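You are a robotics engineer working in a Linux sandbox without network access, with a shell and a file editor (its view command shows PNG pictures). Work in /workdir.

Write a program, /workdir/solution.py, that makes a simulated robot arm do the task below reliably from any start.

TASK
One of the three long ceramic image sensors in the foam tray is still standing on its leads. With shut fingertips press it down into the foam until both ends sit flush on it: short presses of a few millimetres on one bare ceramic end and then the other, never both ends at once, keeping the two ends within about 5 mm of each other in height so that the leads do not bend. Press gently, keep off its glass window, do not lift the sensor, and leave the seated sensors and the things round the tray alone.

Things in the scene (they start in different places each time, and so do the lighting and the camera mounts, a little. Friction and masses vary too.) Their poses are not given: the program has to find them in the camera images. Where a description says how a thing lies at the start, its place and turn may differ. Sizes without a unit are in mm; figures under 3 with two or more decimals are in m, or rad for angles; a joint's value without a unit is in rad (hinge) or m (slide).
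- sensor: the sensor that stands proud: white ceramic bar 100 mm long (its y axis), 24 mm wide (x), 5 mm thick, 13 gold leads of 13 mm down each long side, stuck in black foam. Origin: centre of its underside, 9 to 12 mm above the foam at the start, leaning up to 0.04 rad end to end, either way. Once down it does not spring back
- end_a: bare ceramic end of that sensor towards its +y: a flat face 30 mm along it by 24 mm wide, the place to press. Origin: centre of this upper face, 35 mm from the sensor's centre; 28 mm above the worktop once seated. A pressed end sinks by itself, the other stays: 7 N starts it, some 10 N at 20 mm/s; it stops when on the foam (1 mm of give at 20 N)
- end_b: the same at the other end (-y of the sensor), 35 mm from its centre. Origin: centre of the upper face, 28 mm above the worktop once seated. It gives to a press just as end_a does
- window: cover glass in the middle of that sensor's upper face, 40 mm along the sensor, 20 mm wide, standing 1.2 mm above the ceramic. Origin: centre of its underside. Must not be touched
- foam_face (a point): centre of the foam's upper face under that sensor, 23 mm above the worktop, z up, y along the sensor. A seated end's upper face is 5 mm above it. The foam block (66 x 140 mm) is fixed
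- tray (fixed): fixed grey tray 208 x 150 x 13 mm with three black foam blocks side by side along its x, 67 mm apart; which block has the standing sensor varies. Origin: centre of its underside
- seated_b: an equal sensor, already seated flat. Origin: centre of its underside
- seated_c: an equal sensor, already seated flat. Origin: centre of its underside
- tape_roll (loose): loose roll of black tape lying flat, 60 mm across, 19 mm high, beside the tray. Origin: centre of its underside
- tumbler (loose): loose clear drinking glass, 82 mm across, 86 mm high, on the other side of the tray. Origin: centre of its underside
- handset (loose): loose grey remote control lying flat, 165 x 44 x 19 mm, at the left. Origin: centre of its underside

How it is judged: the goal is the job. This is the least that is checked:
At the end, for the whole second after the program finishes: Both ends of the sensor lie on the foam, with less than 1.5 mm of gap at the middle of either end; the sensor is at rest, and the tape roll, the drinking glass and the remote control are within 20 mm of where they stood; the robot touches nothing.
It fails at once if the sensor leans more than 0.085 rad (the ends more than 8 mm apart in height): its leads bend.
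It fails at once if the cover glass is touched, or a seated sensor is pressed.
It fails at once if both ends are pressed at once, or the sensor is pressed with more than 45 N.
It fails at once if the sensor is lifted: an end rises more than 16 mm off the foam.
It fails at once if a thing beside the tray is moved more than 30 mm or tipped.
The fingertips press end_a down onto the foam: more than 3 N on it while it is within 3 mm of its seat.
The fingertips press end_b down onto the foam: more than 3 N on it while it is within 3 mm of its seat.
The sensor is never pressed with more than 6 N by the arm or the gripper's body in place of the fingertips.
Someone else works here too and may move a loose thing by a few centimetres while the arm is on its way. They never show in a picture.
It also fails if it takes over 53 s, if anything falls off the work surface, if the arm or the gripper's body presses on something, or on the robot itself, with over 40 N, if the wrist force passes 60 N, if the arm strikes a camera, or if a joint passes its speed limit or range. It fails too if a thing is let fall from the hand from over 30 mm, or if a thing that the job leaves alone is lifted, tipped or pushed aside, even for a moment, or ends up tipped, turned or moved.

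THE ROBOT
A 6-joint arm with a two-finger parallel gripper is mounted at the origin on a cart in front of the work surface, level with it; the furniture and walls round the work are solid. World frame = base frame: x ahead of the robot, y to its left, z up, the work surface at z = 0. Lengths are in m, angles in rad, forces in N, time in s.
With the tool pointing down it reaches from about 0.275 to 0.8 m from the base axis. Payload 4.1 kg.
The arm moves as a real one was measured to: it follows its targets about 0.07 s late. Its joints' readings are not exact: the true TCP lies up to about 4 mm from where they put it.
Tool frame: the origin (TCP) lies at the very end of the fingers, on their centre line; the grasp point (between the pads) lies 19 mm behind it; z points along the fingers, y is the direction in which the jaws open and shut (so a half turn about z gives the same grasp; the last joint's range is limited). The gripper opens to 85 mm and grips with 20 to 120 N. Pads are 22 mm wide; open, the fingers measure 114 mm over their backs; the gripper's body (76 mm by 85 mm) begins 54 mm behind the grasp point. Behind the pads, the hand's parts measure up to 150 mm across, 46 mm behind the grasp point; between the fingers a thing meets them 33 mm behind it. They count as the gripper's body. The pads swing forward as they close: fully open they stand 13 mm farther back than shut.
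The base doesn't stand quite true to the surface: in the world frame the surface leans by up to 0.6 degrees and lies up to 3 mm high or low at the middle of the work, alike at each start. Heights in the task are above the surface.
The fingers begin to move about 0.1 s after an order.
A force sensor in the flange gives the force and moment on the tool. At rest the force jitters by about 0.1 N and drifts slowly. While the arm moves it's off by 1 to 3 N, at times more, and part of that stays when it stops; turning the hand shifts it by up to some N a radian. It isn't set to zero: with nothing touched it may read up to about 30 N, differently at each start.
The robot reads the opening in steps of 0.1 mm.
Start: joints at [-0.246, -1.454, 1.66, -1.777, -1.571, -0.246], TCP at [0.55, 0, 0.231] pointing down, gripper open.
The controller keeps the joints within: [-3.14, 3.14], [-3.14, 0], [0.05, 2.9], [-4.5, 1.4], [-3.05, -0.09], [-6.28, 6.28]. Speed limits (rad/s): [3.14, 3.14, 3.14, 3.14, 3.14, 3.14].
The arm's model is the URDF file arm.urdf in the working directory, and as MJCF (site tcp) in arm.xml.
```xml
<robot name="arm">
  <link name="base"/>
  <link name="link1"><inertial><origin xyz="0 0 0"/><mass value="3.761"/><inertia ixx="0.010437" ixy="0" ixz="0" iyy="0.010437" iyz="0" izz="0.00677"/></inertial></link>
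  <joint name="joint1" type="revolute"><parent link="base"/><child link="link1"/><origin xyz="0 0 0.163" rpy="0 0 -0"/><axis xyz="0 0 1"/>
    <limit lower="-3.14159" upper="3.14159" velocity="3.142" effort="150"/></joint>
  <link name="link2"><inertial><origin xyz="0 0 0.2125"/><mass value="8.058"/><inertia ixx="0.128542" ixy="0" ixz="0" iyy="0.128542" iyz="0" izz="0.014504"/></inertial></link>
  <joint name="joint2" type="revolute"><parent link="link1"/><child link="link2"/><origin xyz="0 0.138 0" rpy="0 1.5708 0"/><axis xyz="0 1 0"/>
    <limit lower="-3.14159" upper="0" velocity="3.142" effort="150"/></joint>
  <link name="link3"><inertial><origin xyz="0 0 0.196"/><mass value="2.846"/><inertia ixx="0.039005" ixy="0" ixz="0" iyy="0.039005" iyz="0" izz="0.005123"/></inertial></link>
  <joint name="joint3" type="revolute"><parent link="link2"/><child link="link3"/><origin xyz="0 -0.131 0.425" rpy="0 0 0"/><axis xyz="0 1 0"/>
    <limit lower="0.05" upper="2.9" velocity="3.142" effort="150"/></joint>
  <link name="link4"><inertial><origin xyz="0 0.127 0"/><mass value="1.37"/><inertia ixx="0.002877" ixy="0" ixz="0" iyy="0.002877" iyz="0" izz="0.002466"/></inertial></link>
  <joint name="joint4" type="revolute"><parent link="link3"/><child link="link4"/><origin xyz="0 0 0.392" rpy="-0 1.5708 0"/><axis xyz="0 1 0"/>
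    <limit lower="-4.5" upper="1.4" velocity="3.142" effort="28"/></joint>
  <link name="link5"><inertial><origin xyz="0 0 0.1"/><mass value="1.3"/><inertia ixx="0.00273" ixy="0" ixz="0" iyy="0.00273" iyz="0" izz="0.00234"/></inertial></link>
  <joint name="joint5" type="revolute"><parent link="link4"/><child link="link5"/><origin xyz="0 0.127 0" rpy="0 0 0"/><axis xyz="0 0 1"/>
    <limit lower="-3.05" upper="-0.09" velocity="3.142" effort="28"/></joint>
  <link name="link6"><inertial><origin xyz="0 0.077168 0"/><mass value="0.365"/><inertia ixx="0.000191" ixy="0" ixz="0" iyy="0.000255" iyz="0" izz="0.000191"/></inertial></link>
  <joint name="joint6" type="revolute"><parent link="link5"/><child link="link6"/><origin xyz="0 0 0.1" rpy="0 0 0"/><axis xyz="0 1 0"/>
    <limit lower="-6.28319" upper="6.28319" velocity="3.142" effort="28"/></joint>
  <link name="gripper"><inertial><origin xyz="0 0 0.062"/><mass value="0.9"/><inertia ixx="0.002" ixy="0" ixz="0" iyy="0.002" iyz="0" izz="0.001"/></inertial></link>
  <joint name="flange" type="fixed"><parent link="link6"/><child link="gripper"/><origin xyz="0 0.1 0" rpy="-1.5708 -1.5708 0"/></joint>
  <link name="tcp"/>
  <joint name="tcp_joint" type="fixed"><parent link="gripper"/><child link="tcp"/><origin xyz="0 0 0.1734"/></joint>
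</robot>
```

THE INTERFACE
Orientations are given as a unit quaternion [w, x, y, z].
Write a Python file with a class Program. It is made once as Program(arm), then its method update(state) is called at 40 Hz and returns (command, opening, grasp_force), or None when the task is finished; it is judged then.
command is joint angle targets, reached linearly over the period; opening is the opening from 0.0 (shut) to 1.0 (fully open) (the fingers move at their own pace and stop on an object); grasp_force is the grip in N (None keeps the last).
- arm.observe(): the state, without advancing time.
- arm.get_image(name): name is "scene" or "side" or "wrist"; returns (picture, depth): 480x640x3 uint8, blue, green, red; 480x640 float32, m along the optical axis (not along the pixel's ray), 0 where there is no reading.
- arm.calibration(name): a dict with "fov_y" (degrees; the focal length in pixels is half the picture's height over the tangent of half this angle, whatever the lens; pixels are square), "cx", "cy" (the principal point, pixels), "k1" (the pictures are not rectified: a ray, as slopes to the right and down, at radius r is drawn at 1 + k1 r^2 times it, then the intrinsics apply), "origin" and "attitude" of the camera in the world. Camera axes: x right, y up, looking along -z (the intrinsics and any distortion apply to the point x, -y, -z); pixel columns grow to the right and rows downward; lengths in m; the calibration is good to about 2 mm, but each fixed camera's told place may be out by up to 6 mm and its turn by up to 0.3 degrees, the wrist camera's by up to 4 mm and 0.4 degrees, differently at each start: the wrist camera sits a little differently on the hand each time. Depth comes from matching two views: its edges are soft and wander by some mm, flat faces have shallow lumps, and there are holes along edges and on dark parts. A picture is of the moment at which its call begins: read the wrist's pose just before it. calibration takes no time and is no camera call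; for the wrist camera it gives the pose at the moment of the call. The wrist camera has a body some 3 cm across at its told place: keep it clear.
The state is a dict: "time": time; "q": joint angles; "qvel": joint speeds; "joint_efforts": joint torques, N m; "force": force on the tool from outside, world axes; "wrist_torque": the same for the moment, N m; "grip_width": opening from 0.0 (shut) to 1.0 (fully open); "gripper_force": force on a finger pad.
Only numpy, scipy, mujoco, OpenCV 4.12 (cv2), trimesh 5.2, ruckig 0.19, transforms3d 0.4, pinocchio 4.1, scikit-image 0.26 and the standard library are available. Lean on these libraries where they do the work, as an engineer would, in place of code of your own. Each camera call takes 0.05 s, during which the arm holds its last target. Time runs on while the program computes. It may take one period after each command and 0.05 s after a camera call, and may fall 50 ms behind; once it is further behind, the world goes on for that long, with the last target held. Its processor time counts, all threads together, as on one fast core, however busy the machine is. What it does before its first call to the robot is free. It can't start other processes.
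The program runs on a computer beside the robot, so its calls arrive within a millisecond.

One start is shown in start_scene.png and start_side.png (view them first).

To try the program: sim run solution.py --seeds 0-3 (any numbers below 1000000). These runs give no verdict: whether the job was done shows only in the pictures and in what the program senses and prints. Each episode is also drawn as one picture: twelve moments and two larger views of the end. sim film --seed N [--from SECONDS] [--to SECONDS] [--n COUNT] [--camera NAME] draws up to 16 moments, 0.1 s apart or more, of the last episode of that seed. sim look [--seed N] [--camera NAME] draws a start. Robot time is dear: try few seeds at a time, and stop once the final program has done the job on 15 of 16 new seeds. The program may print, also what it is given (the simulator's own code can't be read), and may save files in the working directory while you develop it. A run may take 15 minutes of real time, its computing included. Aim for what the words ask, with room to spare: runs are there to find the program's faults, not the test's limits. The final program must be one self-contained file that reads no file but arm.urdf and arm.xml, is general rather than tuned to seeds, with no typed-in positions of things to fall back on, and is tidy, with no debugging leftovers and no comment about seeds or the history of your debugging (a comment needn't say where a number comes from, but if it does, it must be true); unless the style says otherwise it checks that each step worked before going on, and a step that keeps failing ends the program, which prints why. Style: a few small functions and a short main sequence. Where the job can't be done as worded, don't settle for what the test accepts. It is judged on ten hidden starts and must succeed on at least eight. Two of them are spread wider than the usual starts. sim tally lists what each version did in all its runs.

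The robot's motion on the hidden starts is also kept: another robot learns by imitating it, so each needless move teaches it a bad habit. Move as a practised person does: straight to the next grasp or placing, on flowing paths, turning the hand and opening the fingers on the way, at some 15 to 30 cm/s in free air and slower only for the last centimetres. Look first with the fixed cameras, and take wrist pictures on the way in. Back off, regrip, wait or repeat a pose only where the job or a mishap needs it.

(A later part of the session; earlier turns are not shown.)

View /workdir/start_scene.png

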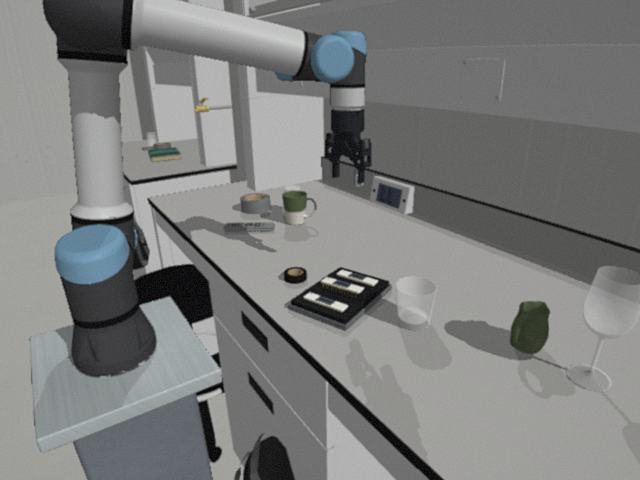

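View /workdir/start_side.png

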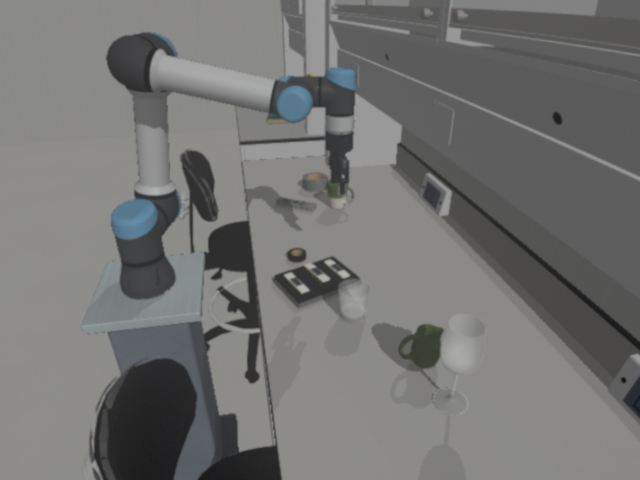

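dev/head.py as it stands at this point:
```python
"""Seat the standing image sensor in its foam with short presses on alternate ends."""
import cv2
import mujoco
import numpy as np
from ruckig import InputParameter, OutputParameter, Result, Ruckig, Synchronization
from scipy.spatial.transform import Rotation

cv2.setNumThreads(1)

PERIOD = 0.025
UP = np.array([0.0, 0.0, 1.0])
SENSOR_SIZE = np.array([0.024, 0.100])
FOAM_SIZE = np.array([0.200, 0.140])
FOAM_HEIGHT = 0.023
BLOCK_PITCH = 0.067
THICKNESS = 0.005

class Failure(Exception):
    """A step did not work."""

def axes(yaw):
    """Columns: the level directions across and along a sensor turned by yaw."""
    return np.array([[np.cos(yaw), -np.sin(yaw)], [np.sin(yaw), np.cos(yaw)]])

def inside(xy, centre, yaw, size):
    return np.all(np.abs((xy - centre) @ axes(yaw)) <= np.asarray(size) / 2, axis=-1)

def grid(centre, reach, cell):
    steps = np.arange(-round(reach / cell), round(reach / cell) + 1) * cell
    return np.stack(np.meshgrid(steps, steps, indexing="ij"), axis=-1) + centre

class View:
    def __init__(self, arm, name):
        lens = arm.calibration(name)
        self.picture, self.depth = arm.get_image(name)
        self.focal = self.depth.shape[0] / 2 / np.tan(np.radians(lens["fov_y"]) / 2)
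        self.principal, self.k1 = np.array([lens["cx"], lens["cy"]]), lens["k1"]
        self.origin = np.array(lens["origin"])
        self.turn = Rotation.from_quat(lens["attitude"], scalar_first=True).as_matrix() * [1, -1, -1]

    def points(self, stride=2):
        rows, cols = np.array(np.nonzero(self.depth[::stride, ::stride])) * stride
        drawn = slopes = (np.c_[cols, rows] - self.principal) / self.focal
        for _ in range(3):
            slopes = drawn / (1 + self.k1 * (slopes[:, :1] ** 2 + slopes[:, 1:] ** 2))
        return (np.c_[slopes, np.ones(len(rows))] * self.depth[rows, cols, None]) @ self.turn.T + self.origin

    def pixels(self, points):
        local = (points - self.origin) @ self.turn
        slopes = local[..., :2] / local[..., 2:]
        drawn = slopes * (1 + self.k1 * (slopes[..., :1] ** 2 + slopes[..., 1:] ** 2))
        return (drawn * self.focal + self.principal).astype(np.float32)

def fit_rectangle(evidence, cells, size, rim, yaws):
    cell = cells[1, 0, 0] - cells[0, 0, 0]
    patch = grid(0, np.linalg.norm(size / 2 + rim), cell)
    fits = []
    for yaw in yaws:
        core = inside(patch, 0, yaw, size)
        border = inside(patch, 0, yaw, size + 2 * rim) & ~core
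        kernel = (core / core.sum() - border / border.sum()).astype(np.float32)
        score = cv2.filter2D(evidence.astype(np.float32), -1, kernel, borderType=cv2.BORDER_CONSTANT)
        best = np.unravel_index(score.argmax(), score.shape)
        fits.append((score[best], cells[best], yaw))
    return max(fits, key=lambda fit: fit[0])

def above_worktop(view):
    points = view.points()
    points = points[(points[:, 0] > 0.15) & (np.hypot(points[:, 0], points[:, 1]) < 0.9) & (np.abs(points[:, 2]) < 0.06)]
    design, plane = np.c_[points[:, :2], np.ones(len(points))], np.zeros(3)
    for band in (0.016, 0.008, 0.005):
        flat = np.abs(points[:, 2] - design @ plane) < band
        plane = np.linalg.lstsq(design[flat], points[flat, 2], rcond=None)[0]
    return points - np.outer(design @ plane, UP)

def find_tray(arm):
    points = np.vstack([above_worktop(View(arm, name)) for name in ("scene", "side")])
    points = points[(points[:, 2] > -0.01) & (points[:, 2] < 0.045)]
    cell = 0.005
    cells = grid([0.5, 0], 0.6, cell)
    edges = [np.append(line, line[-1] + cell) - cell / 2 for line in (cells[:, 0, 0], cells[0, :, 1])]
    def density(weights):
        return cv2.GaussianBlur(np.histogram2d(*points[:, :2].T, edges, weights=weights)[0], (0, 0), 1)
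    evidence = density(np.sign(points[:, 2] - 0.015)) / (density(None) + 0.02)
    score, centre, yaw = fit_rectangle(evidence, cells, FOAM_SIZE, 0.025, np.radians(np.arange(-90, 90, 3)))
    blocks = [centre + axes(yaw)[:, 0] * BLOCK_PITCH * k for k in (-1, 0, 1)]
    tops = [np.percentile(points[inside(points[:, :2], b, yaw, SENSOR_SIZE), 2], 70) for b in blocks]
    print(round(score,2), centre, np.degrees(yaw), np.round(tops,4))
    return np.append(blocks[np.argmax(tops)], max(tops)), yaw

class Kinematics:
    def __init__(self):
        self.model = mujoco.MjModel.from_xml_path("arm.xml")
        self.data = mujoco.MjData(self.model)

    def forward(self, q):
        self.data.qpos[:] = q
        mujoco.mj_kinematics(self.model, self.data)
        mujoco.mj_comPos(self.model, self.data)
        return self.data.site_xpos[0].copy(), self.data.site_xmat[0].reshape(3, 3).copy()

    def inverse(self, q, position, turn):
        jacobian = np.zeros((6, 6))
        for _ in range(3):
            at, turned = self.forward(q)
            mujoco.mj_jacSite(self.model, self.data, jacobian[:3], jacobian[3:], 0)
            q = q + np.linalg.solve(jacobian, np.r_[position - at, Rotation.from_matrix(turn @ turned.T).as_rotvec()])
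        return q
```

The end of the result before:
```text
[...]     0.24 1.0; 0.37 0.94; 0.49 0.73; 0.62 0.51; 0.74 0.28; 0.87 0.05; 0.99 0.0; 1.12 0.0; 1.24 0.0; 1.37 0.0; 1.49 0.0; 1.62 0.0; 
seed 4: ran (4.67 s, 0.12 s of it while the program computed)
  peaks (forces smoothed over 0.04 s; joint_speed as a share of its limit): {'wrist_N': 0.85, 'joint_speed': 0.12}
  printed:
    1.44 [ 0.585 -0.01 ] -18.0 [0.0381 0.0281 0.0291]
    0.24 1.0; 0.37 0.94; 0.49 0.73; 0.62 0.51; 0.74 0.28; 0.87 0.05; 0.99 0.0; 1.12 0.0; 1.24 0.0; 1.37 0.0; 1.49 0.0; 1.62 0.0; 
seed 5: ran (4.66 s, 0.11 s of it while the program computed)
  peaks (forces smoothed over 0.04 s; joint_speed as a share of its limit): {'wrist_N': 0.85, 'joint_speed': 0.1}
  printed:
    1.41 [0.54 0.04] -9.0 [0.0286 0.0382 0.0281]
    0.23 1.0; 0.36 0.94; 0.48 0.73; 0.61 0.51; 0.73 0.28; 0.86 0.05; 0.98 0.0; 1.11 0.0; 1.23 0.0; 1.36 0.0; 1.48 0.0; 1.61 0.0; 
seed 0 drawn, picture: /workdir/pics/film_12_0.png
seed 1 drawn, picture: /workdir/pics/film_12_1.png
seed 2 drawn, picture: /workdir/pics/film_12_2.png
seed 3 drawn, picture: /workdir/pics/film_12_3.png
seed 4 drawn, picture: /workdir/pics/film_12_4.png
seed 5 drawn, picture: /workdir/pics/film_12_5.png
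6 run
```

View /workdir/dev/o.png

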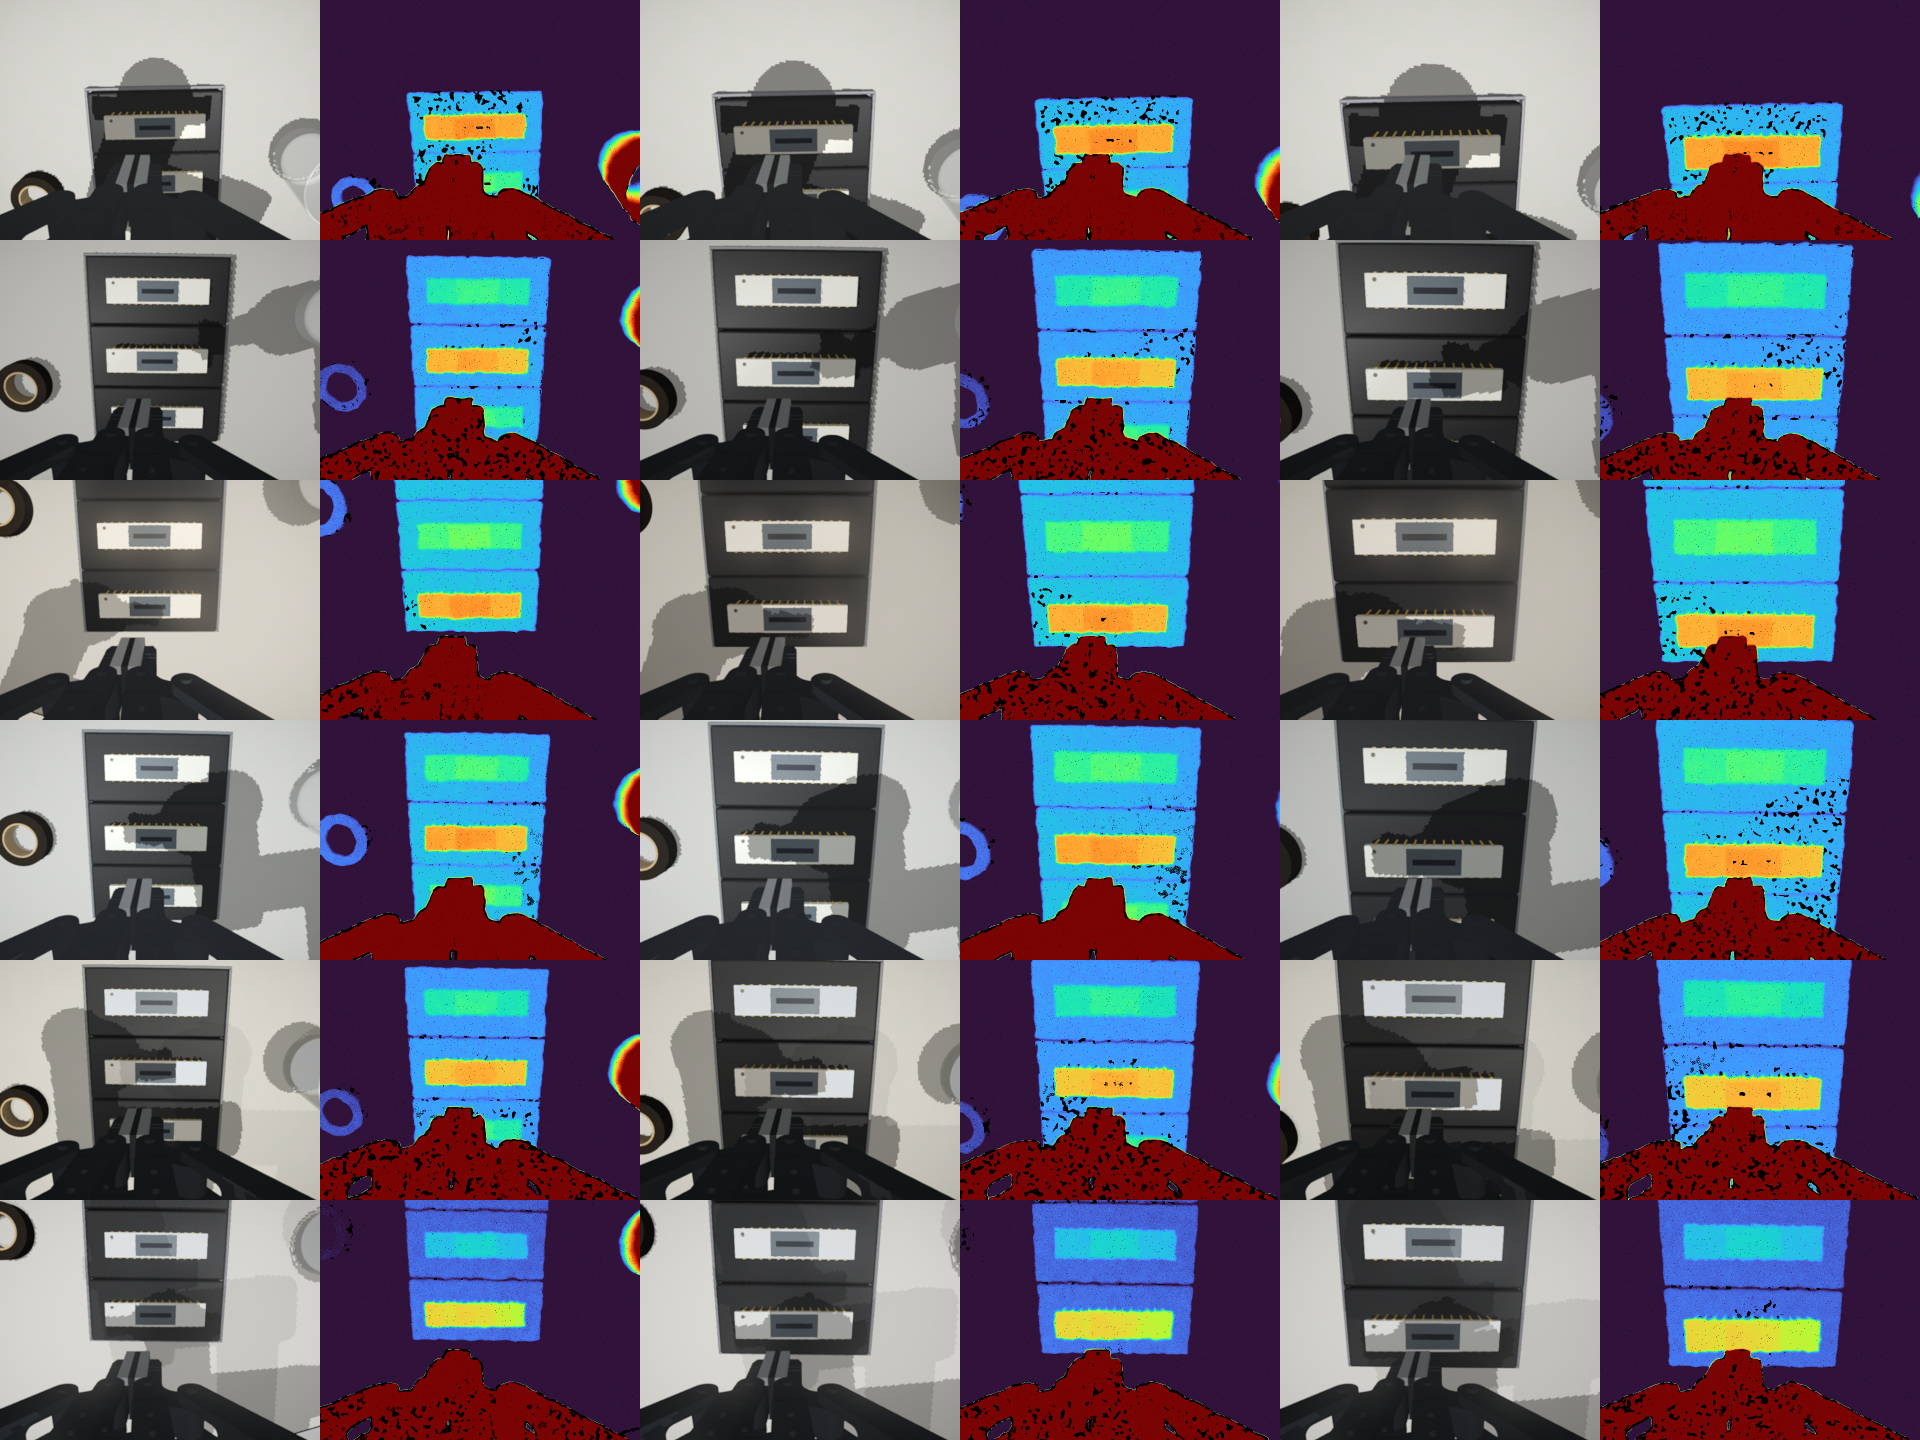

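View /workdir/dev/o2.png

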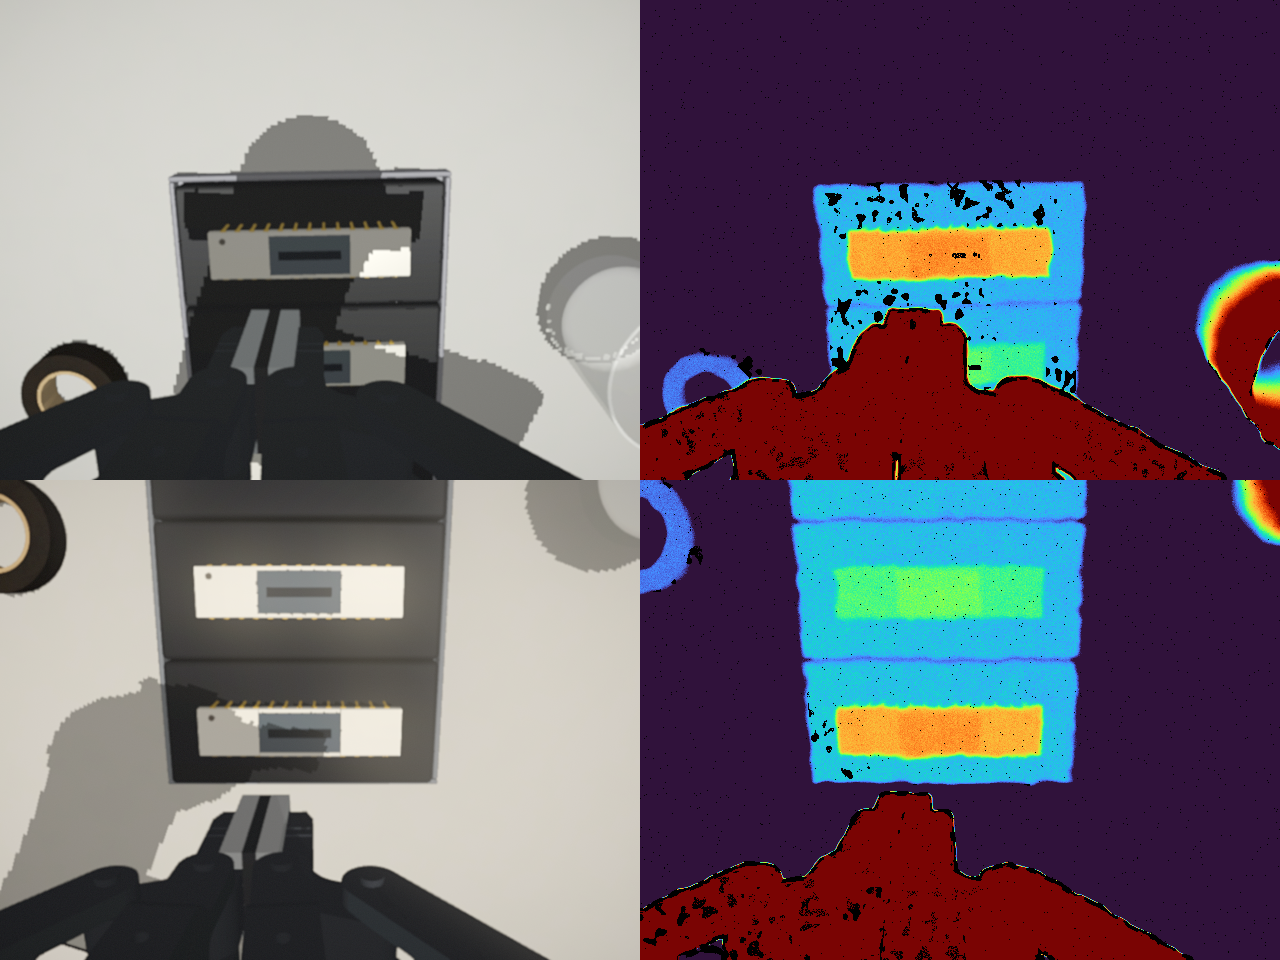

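```bash
cd /workdir; cat > dev/t2.py <<'E'
import sys,glob,pickle,time; sys.path.insert(0,'dev')
from head import *
np.set_printoptions(precision=1,suppress=True,linewidth=200)
class A:
    def __init__(s,D): s.D=D
    def calibration(s,n): return s.D[n][0]
    def get_image(s,n): return s.D[n][1:]
K=Kinematics()
for fn in sorted(glob.glob('dev/w_*.pkl')):
  for D in pickle.load(open(fn,'rb')):
    t=time.process_time()
    V=View(A(D),'wrist'); P0=V.points(2); c,yaw=D['c'],D['yaw']
    P=P0[inside(P0[:,:2],c[:2],yaw,[.06,.135])&(P0[:,2]<.06)]
    de=np.c_[P[:,:2],np.ones(len(P))]; pl=np.array([0,0,np.percentile(P[:,2],35)])
    for b in (.003,.0015,.001):
        m=abs(P[:,2]-de@pl)<b; pl=np.linalg.lstsq(de[m],P[m,2],rcond=None)[0]
    h=P[:,2]-de@pl; top=P[h>.011]
    cen=top[:,:2].mean(0); w,v=np.linalg.eigh(np.cov(top[:,:2].T)); al=v[:,1]*np.sign(v[:,1]@axes(yaw)[:,1]); y2=np.arctan2(-al[0],al[1])
    lo,hi=np.percentile(top[:,:2]@axes(y2),[1,99],axis=0); cen=axes(y2)@(lo+hi)/2
    g=[np.median(h[inside(P[:,:2],cen+s*.036*al,y2,[.014,.018])])-.005 for s in (1,-1)]
    t=time.process_time()-t
    p,R=K.forward(D['state']['q']); T=(V.points(1)-p)@R; T=T[(T[:,2]>-.03)&(T[:,2]<.01)&(abs(T[:,1])<.03)]
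    print(cen*1e3,'yaw %.1f'%np.degrees(y2),(hi-lo)*1e3,'gap',np.array(g)*1e3,'foam %.1f'%(1e3*pl@np.r_[cen,1]),np.degrees(pl[:2]),'coarse',(cen-c[:2])*1e3,'%.3f'%t)
  for z in (-.002,-.006,-.010,-.014,-.02):
    S=T[abs(T[:,2]-z)<.002]
    if len(S): print('   z',z,'y',np.percentile(S[:,1],[1,99])*1e3,'x %.1f'%(np.median(S[:,0])*1e3),end='')
  print()
  im=cv2.resize(V.picture,None,fx=3,fy=3)
  for y in (-.0075,0,.0075):
    u=V.pixels(p+R@[.011,y,0]); cv2.circle(im,tuple(int(a) for a in u*3+1),3,(0,0,255),-1)
  globals().setdefault('ims',[]).append(im[820:1200,600:1050])
cv2.imwrite('dev/o.png',np.vstack([np.hstack(ims[:3]),np.hstack(ims[3:])]))
E
python3 dev/t2.py
```

View /workdir/dev/o.png

```text
[687.2 -93.6] yaw 4.4 [24.3 97.9] gap [10.7 10.9] foam 23.5 [-0.6  0.3] coarse [-4.7 -7.1] 0.067
[687.1 -93.9] yaw 4.1 [25.1 97.3] gap [10.9 10.9] foam 23.5 [-0.5  0.3] coarse [-4.8 -7.4] 0.034
[687.2 -93.9] yaw 3.2 [25.4 97.8] gap [10.8 10.9] foam 23.5 [-0.4  0.3] coarse [-4.8 -7.4] 0.047
   z -0.002 y [-25.8  14.4] x 5.2   z -0.006 y [-19.1  17.9] x 6.8   z -0.01 y [-19.3  17.9] x 11.1   z -0.014 y [-18.2  14.3] x 11.2   z -0.02 y [-23.6  14.8] x 8.5
[608.2  20.9] yaw -18.2 [24.3 97.1] gap [11.1 10.2] foam 22.7 [-0.1  0. ] coarse [-1.8 -9.1] 0.034
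[607.4  21.5] yaw -18.7 [26.3 96.6] gap [11.  10.1] foam 22.6 [-0.3 -0. ] coarse [-2.6 -8.5] 0.035
[608.3  21.2] yaw -18.1 [24.8 96.5] gap [10.9 10.1] foam 22.5 [-0.2  0. ] coarse [-1.7 -8.8] 0.047
   z -0.002 y [-23.6  16.5] x 4.6   z -0.006 y [-24.2  27.7] x 8.1   z -0.01 y [-24.1  15.6] x 7.7   z -0.014 y [-15.9  15. ] x 6.6   z -0.02 y [-20.3  14.8] x 8.1
[500.   58.1] yaw 20.9 [24.  96.9] gap [9.7 9.8] foam 24.4 [-0.5  0.1] coarse [-2.5 -2.9] 0.047
[500.   57.9] yaw 21.1 [24.  96.5] gap [9.6 9.8] foam 24.2 [-0.4  0.3] coarse [-2.4 -3.1] 0.034
[500.5  58. ] yaw 20.4 [24.6 96.9] gap [9.7 9.8] foam 24.1 [-0.4  0.2] coarse [-2. -3.] 0.048
   z -0.002 y [-23.6  11.8] x 6.2   z -0.006 y [-27.1  25.4] x 9.4   z -0.01 y [-16.8  19. ] x 10.2   z -0.014 y [-16.3  14.6] x 9.9   z -0.02 y [-15.7  12.2] x 9.7
[600.2 -13.7] yaw -21.4 [24.4 97. ] gap [10.8  9.9] foam 23.6 [0.  0.4] coarse [ 0.2 -8.7] 0.034
[600. -14.] yaw -21.5 [25.4 96.8] gap [10.8 10. ] foam 23.6 [-0.   0.4] coarse [-0. -9.] 0.046
[600.3 -14.1] yaw -21.4 [25.5 97.2] gap [10.6  9.9] foam 23.5 [0.  0.4] coarse [ 0.3 -9.1] 0.046
   z -0.002 y [-17.4  19. ] x 3.7   z -0.006 y [-13.9  19.1] x 8.2   z -0.01 y [-11.8  15.6] x 9.1   z -0.014 y [-12.2  15.6] x 8.4   z -0.02 y [-19.   17.1] x 8.1
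[547.3  31. ] yaw -9.1 [25.2 97. ] gap [10.3 10.7] foam 22.3 [0.1 0.1] coarse [ 7.3 -9. ] 0.033
[544.   31.8] yaw -9.7 [32.3 96.7] gap [10.4 10.9] foam 22.0 [0.1 0.1] coarse [ 4.  -8.2] 0.033
[540.5  32.7] yaw -9.4 [39.5 96.8] gap [10.4 10.7] foam 21.8 [0.1 0.1] coarse [ 0.5 -7.3] 0.033
   z -0.002 y [-15.   25.2] x 9.6   z -0.006 y [-18.4  15. ] x 14.6   z -0.01 y [-12.7  15. ] x 14.5   z -0.014 y [-14.7  15.2] x 14.1   z -0.02 y [-14.4  15.3] x 14.2
[525.2   2.5] yaw -18.6 [24.1 96.3] gap [11.7  9.7] foam 19.7 [-0.1  0.3] coarse [ 3.9 -8.2] 0.033
[524.8   2. ] yaw -18.2 [25.5 97. ] gap [11.7  9.4] foam 19.7 [-0.2  0.2] coarse [ 3.6 -8.7] 0.046
[525.2   1.6] yaw -18.4 [25.  97.2] gap [11.7  9.6] foam 19.6 [-0.2  0.3] coarse [ 3.9 -9.1] 0.044
   z -0.002 y [-20.6  14.1] x 11.9   z -0.006 y [-16.2  13.9] x 12.4   z -0.01 y [-14.4  14.3] x 11.7   z -0.014 y [-14.   14.5] x 10.1   z -0.02 y [-27.3  14.6] x 9.1
```

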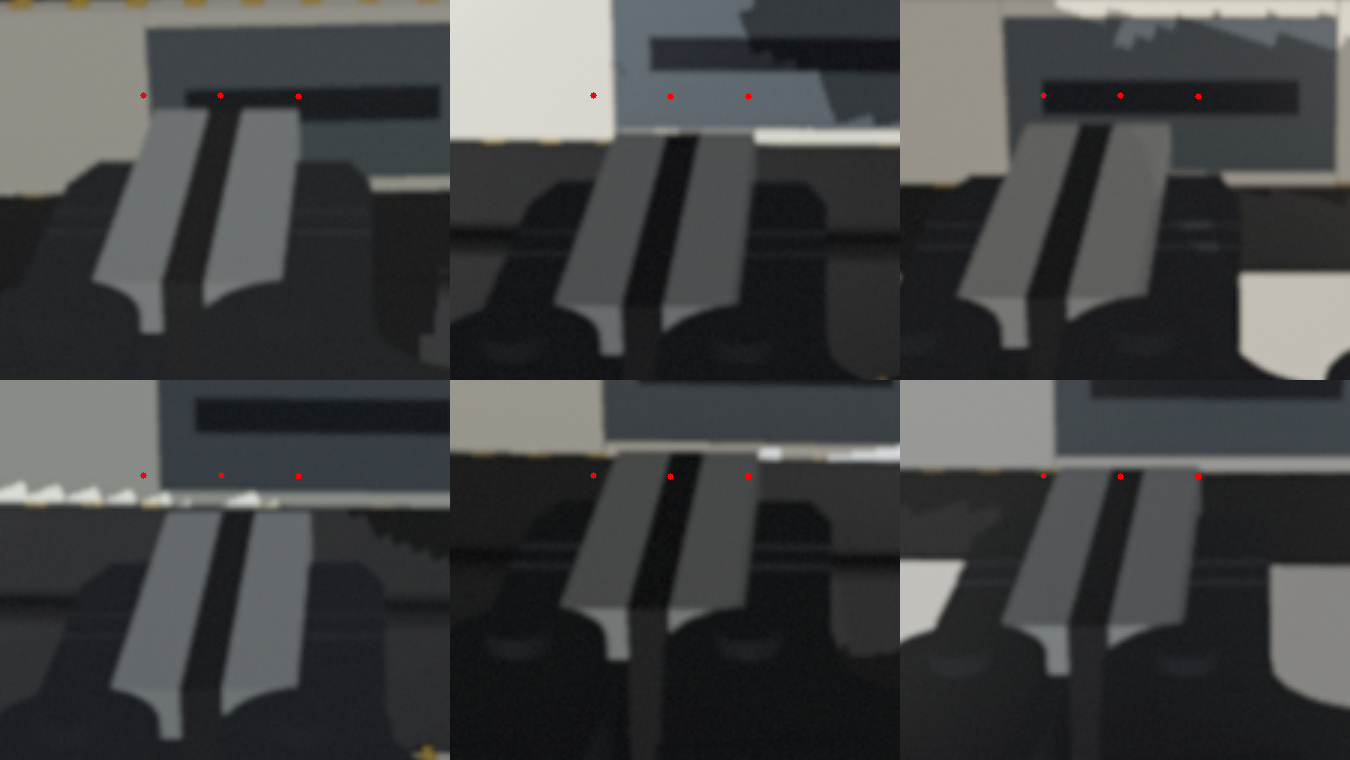

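```bash
cd /workdir; cat > solution.py <<'E'
"""Seat the standing image sensor in its foam with short presses on alternate ends.

The fixed cameras find the tray, the wrist camera measures the sensor on the way in,
and the wrist force tells when the fingertips touch an end and when it meets the foam.
"""
import cv2
import mujoco
import numpy as np
from scipy.interpolate import BPoly
from scipy.spatial.transform import Rotation

cv2.setNumThreads(1)

PERIOD = 0.025
UP = np.array([0.0, 0.0, 1.0, 0.0])  # a pose is x, y, z, yaw, with the tool pointing down

FOAM_SIZE = np.array([0.200, 0.140])  # the three blocks together
BLOCK_PITCH = 0.067
SENSOR_SIZE = np.array([0.024, 0.100])
SENSOR_THICKNESS = 0.005
END_OFFSET = 0.035

PRESS_OFFSET = 0.040  # outward of an end's middle, to keep the fingers off the window
LOOK_HEIGHT = 0.110  # from here the fingers do not hide the sensor
HOP_PULL = 0.030  # height of the control points of the arc from end to end
MAX_LEAD = 0.0023  # how far a press takes one end below the other
FLUSH_GAP = 0.0008

TRAVEL_SPEED, LOOK_SPEED, PRESS_SPEED, SEAT_SPEED = 0.16, 0.06, 0.018, 0.005
TOUCH_FORCE, SEAT_FORCE, BLOCKED_FORCE = 4.0, 16.0, 25.0


class Failure(Exception):
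    """A step did not work."""


def axes(yaw):
    """Columns: the level directions across and along a sensor turned by yaw."""
    return np.array([[np.cos(yaw), -np.sin(yaw)], [np.sin(yaw), np.cos(yaw)]])


def inside(points, centre, yaw, size):
    """Which points lie over a turned rectangle."""
    local = np.abs((points[..., :2] - centre) @ axes(yaw))
    return (local[..., 0] <= size[0] / 2) & (local[..., 1] <= size[1] / 2)


def point_cloud(arm, camera, stride):
    """Take a depth picture and return it as world points."""
    lens = arm.calibration(camera)
    depth = arm.get_image(camera)[1]
    focal = depth.shape[0] / 2 / np.tan(np.radians(lens["fov_y"]) / 2)
    rows, cols = np.array(np.nonzero(depth[::stride, ::stride])) * stride
    slopes = drawn = np.array([cols - lens["cx"], lens["cy"] - rows]) / focal
    for _ in range(3):
        slopes = drawn / (1 + lens["k1"] * (slopes ** 2).sum(axis=0))
    local = np.vstack([slopes, -np.ones(len(rows))]) * depth[rows, cols]
    return (Rotation.from_quat(lens["attitude"], scalar_first=True).as_matrix() @ local).T + lens["origin"]


def fit_surface(points, level, bands):
    """Fit the nearly level plane near a height, in narrowing bands; return z as a function of x, y."""
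    design, plane = np.c_[points[:, :2], np.ones(len(points))], np.array([0.0, 0.0, level])
    for band in bands:
        near = np.abs(points[:, 2] - design @ plane) < band
        plane = np.linalg.lstsq(design[near], points[near, 2], rcond=None)[0]
    return lambda at: at[..., :2] @ plane[:2] + plane[2]


def fit_plateau(points, raised, size, around, reach, cell, yaws):
    """Find a rectangle of raised points amid low ones; return score (2 is perfect), centre, yaw."""
    edges = np.arange(-reach, reach, cell)
    votes, counts = (cv2.GaussianBlur(np.histogram2d(*(points[:, :2] - around).T, edges, weights=w)[0], (0, 0), 1)
                     for w in (2.0 * raised - 1, None))
    evidence = (votes / (counts + 0.02)).astype(np.float32)
    outer = size + 10 * cell
    half = int(np.linalg.norm(outer) / 2 / cell)
    patch = np.dstack(np.mgrid[-half:half + 1, -half:half + 1]) * cell
    fits = []
    for yaw in yaws:
        core = inside(patch, 0, yaw, size)
        rim = inside(patch, 0, yaw, outer) & ~core
        kernel = (core / core.sum() - rim / rim.sum()).astype(np.float32)
        score = cv2.filter2D(evidence, -1, kernel, borderType=cv2.BORDER_CONSTANT)
        best = np.unravel_index(score.argmax(), score.shape)
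        fits.append((score[best], around + edges[list(best)] + cell / 2, yaw))
    return max(fits, key=lambda fit: fit[0])


def find_sensor(arm):
    """Rough pose of the top of the tray's highest sensor, from the fixed cameras."""
    clouds = []
    for camera in ("scene", "side"):
        points = point_cloud(arm, camera, 2)
        x, y, z = points.T
        points = points[(x > 0.15) & (np.hypot(x, y) < 0.9) & (np.abs(z) < 0.06)]
        points[:, 2] -= fit_surface(points, 0.0, (0.016, 0.008, 0.005))(points)
        clouds.append(points[(points[:, 2] > -0.01) & (points[:, 2] < 0.045)])
    points = np.vstack(clouds)
    score, centre, yaw = fit_plateau(points, points[:, 2] > 0.015, FOAM_SIZE, np.array([0.5, 0.0]),
                                     0.6, 0.005, np.radians(np.arange(-90, 90, 3)))
    blocks = [centre + k * BLOCK_PITCH * axes(yaw)[:, 0] for k in (-1, 0, 1)]
    heights = [points[inside(points, block, yaw, SENSOR_SIZE), 2] for block in blocks]
    if score < 0.9 or min(map(len, heights)) < 10:
        raise Failure("the fixed cameras do not show the tray")
    tops = [np.percentile(height, 70) for height in heights]
    return np.r_[blocks[np.argmax(tops)], max(tops), yaw]


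def view_block(arm, sensor):
    """Wrist-camera points of the foam block under a sensor, and the foam's surface."""
    points = point_cloud(arm, "wrist", 3)
    points = points[inside(points, sensor[:2], sensor[3], (BLOCK_PITCH, 0.15)) & (points[:, 2] < 0.055)]
    if len(points) < 500:
        raise Failure("the wrist camera does not show the foam")
    return points, fit_surface(points, np.percentile(points[:, 2], 40), (0.003, 0.0015, 0.001))


def refine_sensor(points, foam, sensor):
    """The standing sensor's pose in a wrist view."""
    score, centre, yaw = fit_plateau(points, points[:, 2] - foam(points) > 0.009, SENSOR_SIZE, sensor[:2],
                                     0.08, 0.001, sensor[3] + np.radians(np.arange(-6, 6.1, 1.5)))
    if score < 1.4:
        raise Failure("the wrist camera does not show a standing sensor")
    return np.r_[centre, sensor[2], yaw]


def measure_ends(points, foam, sensor):
    """For both ends: the fingertips' pose on it once it is seated, and its gap to the foam."""
    seats, gaps = [], []
    for outward in np.outer((1, -1), axes(sensor[3])[:, 1]):
        middle = sensor[:2] + END_OFFSET * outward
        face = points[inside(points, middle, sensor[3], (0.014, 0.018))]
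        if len(face) < 20:
            raise Failure("the wrist camera does not show both ends")
        seats.append(np.r_[sensor[:2] + PRESS_OFFSET * outward, foam(middle) + SENSOR_THICKNESS, sensor[3]])
        gaps.append(np.median(face[:, 2] - foam(face)) - SENSOR_THICKNESS)
    return np.array(seats), np.array(gaps)


def plan_presses(gaps):
    """Alternating (end, gap to leave) pairs, the higher end first; the last two seat the ends."""
    count = max(1, int(np.ceil(gaps.min() / MAX_LEAD)))
    goals = [*np.linspace(gaps.min(), 0.0, count + 1)[1:], 0.0]
    return [((gaps.argmax() + k) % 2, goal) for k, goal in enumerate(goals)]


class Hand:
    """The shut, downward-pointing hand. Its moves are generators of one command per period."""

    def __init__(self, arm):
        self.model = mujoco.MjModel.from_xml_path("arm.xml")
        self.data = mujoco.MjData(self.model)
        self.state = arm.observe()
        self.q = np.array(self.state["q"])
        position, turn = self.forward(self.q)
        self.pose = np.r_[position, np.arctan2(turn[1, 0], turn[0, 0])]
        self.velocity = np.zeros(4)
        self.free_force = np.array(self.state["force"])

    def forward(self, q):
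        self.data.qpos[:] = q
        mujoco.mj_fwdPosition(self.model, self.data)
        tcp = self.data.site("tcp")
        return tcp.xpos.copy(), tcp.xmat.reshape(3, 3).copy()

    def height(self):
        return self.forward(self.state["q"])[0][2]

    def load(self):
        return self.state["force"] - self.free_force

    def command(self, pose):
        turn = Rotation.from_euler("xz", [np.pi, pose[3]]).as_matrix()
        jacobian = np.zeros((6, 6))
        for _ in range(3):
            position, turned = self.forward(self.q)
            mujoco.mj_jacSite(self.model, self.data, jacobian[:3], jacobian[3:], self.model.site("tcp").id)
            error = np.r_[pose[:3] - position, Rotation.from_matrix(turn @ turned.T).as_rotvec()]
            self.q = self.q + np.linalg.solve(jacobian, error)
        self.pose = pose
        return self.q, 0.0, 40.0

    def glide(self, goal, via=(), sink=0.0):
        """Follow a Bezier curve through free air, arriving with the downward speed sink."""
        length = np.linalg.norm((goal - self.pose) * [1, 1, 1, 0.15])
        steps = int(max(0.65, length / TRAVEL_SPEED) / PERIOD)
        lead = steps * PERIOD / (len(via) + 3)
        controls = [self.pose, self.pose + lead * self.velocity, *via, goal + lead * sink * UP, goal]
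        for pose in BPoly(np.array(controls)[:, None], [0, steps])(np.arange(1, steps + 1)):
            if pose[2] < self.pose[2] and np.linalg.norm(self.load()) > BLOCKED_FORCE:
                raise Failure("the hand met something on its way")
            yield self.command(pose)
        self.velocity = -sink * UP
        self.free_force = np.array(self.state["force"])

    def descend(self, floor, speed, force):
        """Go straight down to the height floor; stop early and return True on meeting force."""
        self.velocity = np.zeros(4)
        while self.load()[2] < force:
            if self.pose[2] - floor < 1e-6:
                return False
            yield self.command(self.pose - min(speed * PERIOD, self.pose[2] - floor) * UP)
        return True


def touch(hand, top, margin, hop):
    """Bring the fingertips onto a face within margin of top; return how much higher it was."""
    above = top + margin * UP
    via = [hand.pose + HOP_PULL * UP] if hop else []
    yield from hand.glide(above, via + [above + HOP_PULL * UP], PRESS_SPEED)
    if not (yield from hand.descend(top[2] - margin - 0.002, PRESS_SPEED, TOUCH_FORCE)):
        raise Failure("the fingertips did not meet the sensor's end")
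    return hand.height() - top[2]


def press(hand, seat_height, gap):
    """Press the touched end down to gap above its seat, or for no gap until the foam stops it."""
    if (yield from hand.descend(seat_height + max(gap, 0.0005), PRESS_SPEED, BLOCKED_FORCE)):
        raise Failure("an end does not give to a gentle press")
    if gap == 0 and not (yield from hand.descend(seat_height - 0.003, SEAT_SPEED, SEAT_FORCE)):
        raise Failure("an end did not meet the foam where expected")


def press_down(hand, seats, gaps):
    """Walk the ends down in turn. The first touch corrects the camera's heights."""
    for count, (end, goal) in enumerate(plan_presses(gaps)):
        top = seats[end] + gaps[end] * UP
        if count == 0:
            seats = seats + UP * (yield from touch(hand, top, 0.008, hop=False))
        elif abs((yield from touch(hand, top, 0.003, hop=True))) > 0.002:
            raise Failure("an end is not at the height where it was left")
        yield from press(hand, seats[end, 2], goal)
        gaps[end] = goal


class Program:
    def __init__(self, arm):
        self.arm = arm
        self.hand = Hand(arm)
        self.steps = self.run()

    def update(self, state):
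        self.hand.state = state
        try:
            return next(self.steps, None)
        except Failure as failure:
            print(f"Giving up: {failure}.")
            return None

    def run(self):
        arm, hand = self.arm, self.hand
        sensor = find_sensor(arm)
        yield from hand.glide(sensor + LOOK_HEIGHT * UP, sink=LOOK_SPEED)
        view = view_block(arm, sensor)
        sensor = refine_sensor(*view, sensor)
        seats, gaps = measure_ends(*view, sensor)
        for _ in range(3):
            try:
                yield from press_down(hand, seats, gaps)
            except Failure as failure:
                print(f"Backing off: {failure}.")
            yield from hand.glide(hand.pose + (sensor[2] + LOOK_HEIGHT - hand.pose[2]) * UP)
            seats, gaps = measure_ends(*view_block(arm, sensor), sensor)
            if gaps.max() < FLUSH_GAP:
                print(f"Seated: the gaps under the ends measure {np.round(gaps * 1000, 1)} mm.")
                return
        raise Failure(f"the ends still stand {np.round(gaps * 1000, 1)} mm off the foam")
E
cat > dev/log_tail.py <<'E'

import pickle,time
_me,_fp,_touch=measure_ends,fit_plateau,touch
def measure_ends(*a):
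    r=_me(*a); print('ends',np.round(r[0][:,:3]*1e3,1).tolist(),'yaw %.1f'%np.degrees(r[0][0,3]),'gaps',np.round(r[1]*1e3,2)); return r
def fit_plateau(*a):
    r=_fp(*a); print('fit %.2f'%r[0],np.round(r[1],4),'%.1f'%np.degrees(r[2])); return r
def touch(hand,top,*a,**k):
    r=yield from _touch(hand,top,*a,**k); print('touch t=%.2f exp %.1f err %.2f'%(hand.state['time'],top[2]*1e3,r*1e3),end=' | '); return r
_P=Program
class Program(_P):
    log=[]
    def update(s,st):
        r=_P.update(s,st); h=s.hand
        s.log.append(np.r_[st['time'],h.pose,h.forward(st['q'])[0],st['force'],h.load(),st['wrist_torque'],st['grip_width']])
        if r is None: np.save('/workdir/dev/log_%d.npy'%(time.time()*1000),s.log)
        return r
E
cat > dev/plot.py <<'E'
import glob,numpy as np,cv2
ims=[]
for fn in sorted(glob.glob('dev/log_*.npy'))[:4]:
    L=np.load(fn); im=np.full((480,1800,3),255,np.uint8); t=L[:,0]*1800/L[-1,0]
    for k in range(0,480,15): cv2.line(im,(0,k),(1800,k),(170,)*3 if k%75==0 else (235,)*3)
    for y,c in (((L[:,3]*1e3-20),(200,200,0)),((L[:,7]*1e3-20),(255,0,0)),(L[:,10]-L[0,10],(0,0,255)),(L[:,13],(0,160,255)),(np.hypot(L[:,11],L[:,12]),(0,160,0))):
        cv2.polylines(im,[np.c_[t,450-15*y].astype(np.int32)],False,c,1,cv2.LINE_AA)
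    ims.append(im)
cv2.imwrite('dev/o.png',np.vstack(ims))
E
cat solution.py dev/log_tail.py > dev/logged.py; sim run dev/logged.py --seeds 0-1; python3 dev/plot.py
```

View /workdir/dev/o.png

```text
seed 0: ran (10.29 s, 0.09 s of it while the program computed)
  peaks (forces smoothed over 0.04 s; joint_speed as a share of its limit): {'wrist_N': 16.26, 'joint_speed': 0.25}
  printed:
    fit 1.48 [ 0.6025 -0.0075] -21.0
    fit 1.45 [ 0.599 -0.014] -21.0
    ends [[613.3, 23.3, 28.8], [584.7, -51.3, 28.3]] yaw -21.0 gaps [10.62  9.88]
    touch t=2.19 exp 39.4 err -1.60 | touch t=3.14 exp 36.6 err 0.55 | touch t=4.14 exp 35.1 err 1.24 | touch t=5.19 exp 32.7 err 1.29 | touch t=6.24 exp 31.1 err 1.24 | touch t=7.77 exp 28.7 err 1.69 | ends [[613.3, 23.3, 28.9], [584.7, -51.3, 28.5]] yaw -21.0 gaps [-0.29 -0.29]
    Seated: the gaps under the ends measure [-0.3 -0.3] mm.
seed 1: ran (10.28 s, 0.11 s of it while the program computed)
  peaks (forces smoothed over 0.04 s; joint_speed as a share of its limit): {'wrist_N': 16.06, 'joint_speed': 0.22}
  printed:
    fit 1.50 [0.5675 0.0875] 18.0
    fit 1.49 [0.4993 0.0573] 21.0
    ends [[484.9, 94.6, 29.5], [513.6, 20.0, 29.1]] yaw 21.0 gaps [9.53 9.92]
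    touch t=2.31 exp 39.0 err -1.68 | touch t=3.23 exp 37.4 err 0.52 | touch t=4.26 exp 35.0 err 0.88 | touch t=5.31 exp 33.5 err 0.95 | touch t=6.36 exp 31.2 err 0.87 | touch t=7.68 exp 29.7 err 1.29 | ends [[484.9, 94.6, 29.4], [513.6, 20.0, 28.9]] yaw 21.0 gaps [-0.69  0.13]
    Seated: the gaps under the ends measure [-0.7  0.1] mm.
seed 0 drawn, picture: /workdir/pics/film_14_0.png
seed 1 drawn, picture: /workdir/pics/film_14_1.png
2 run
```

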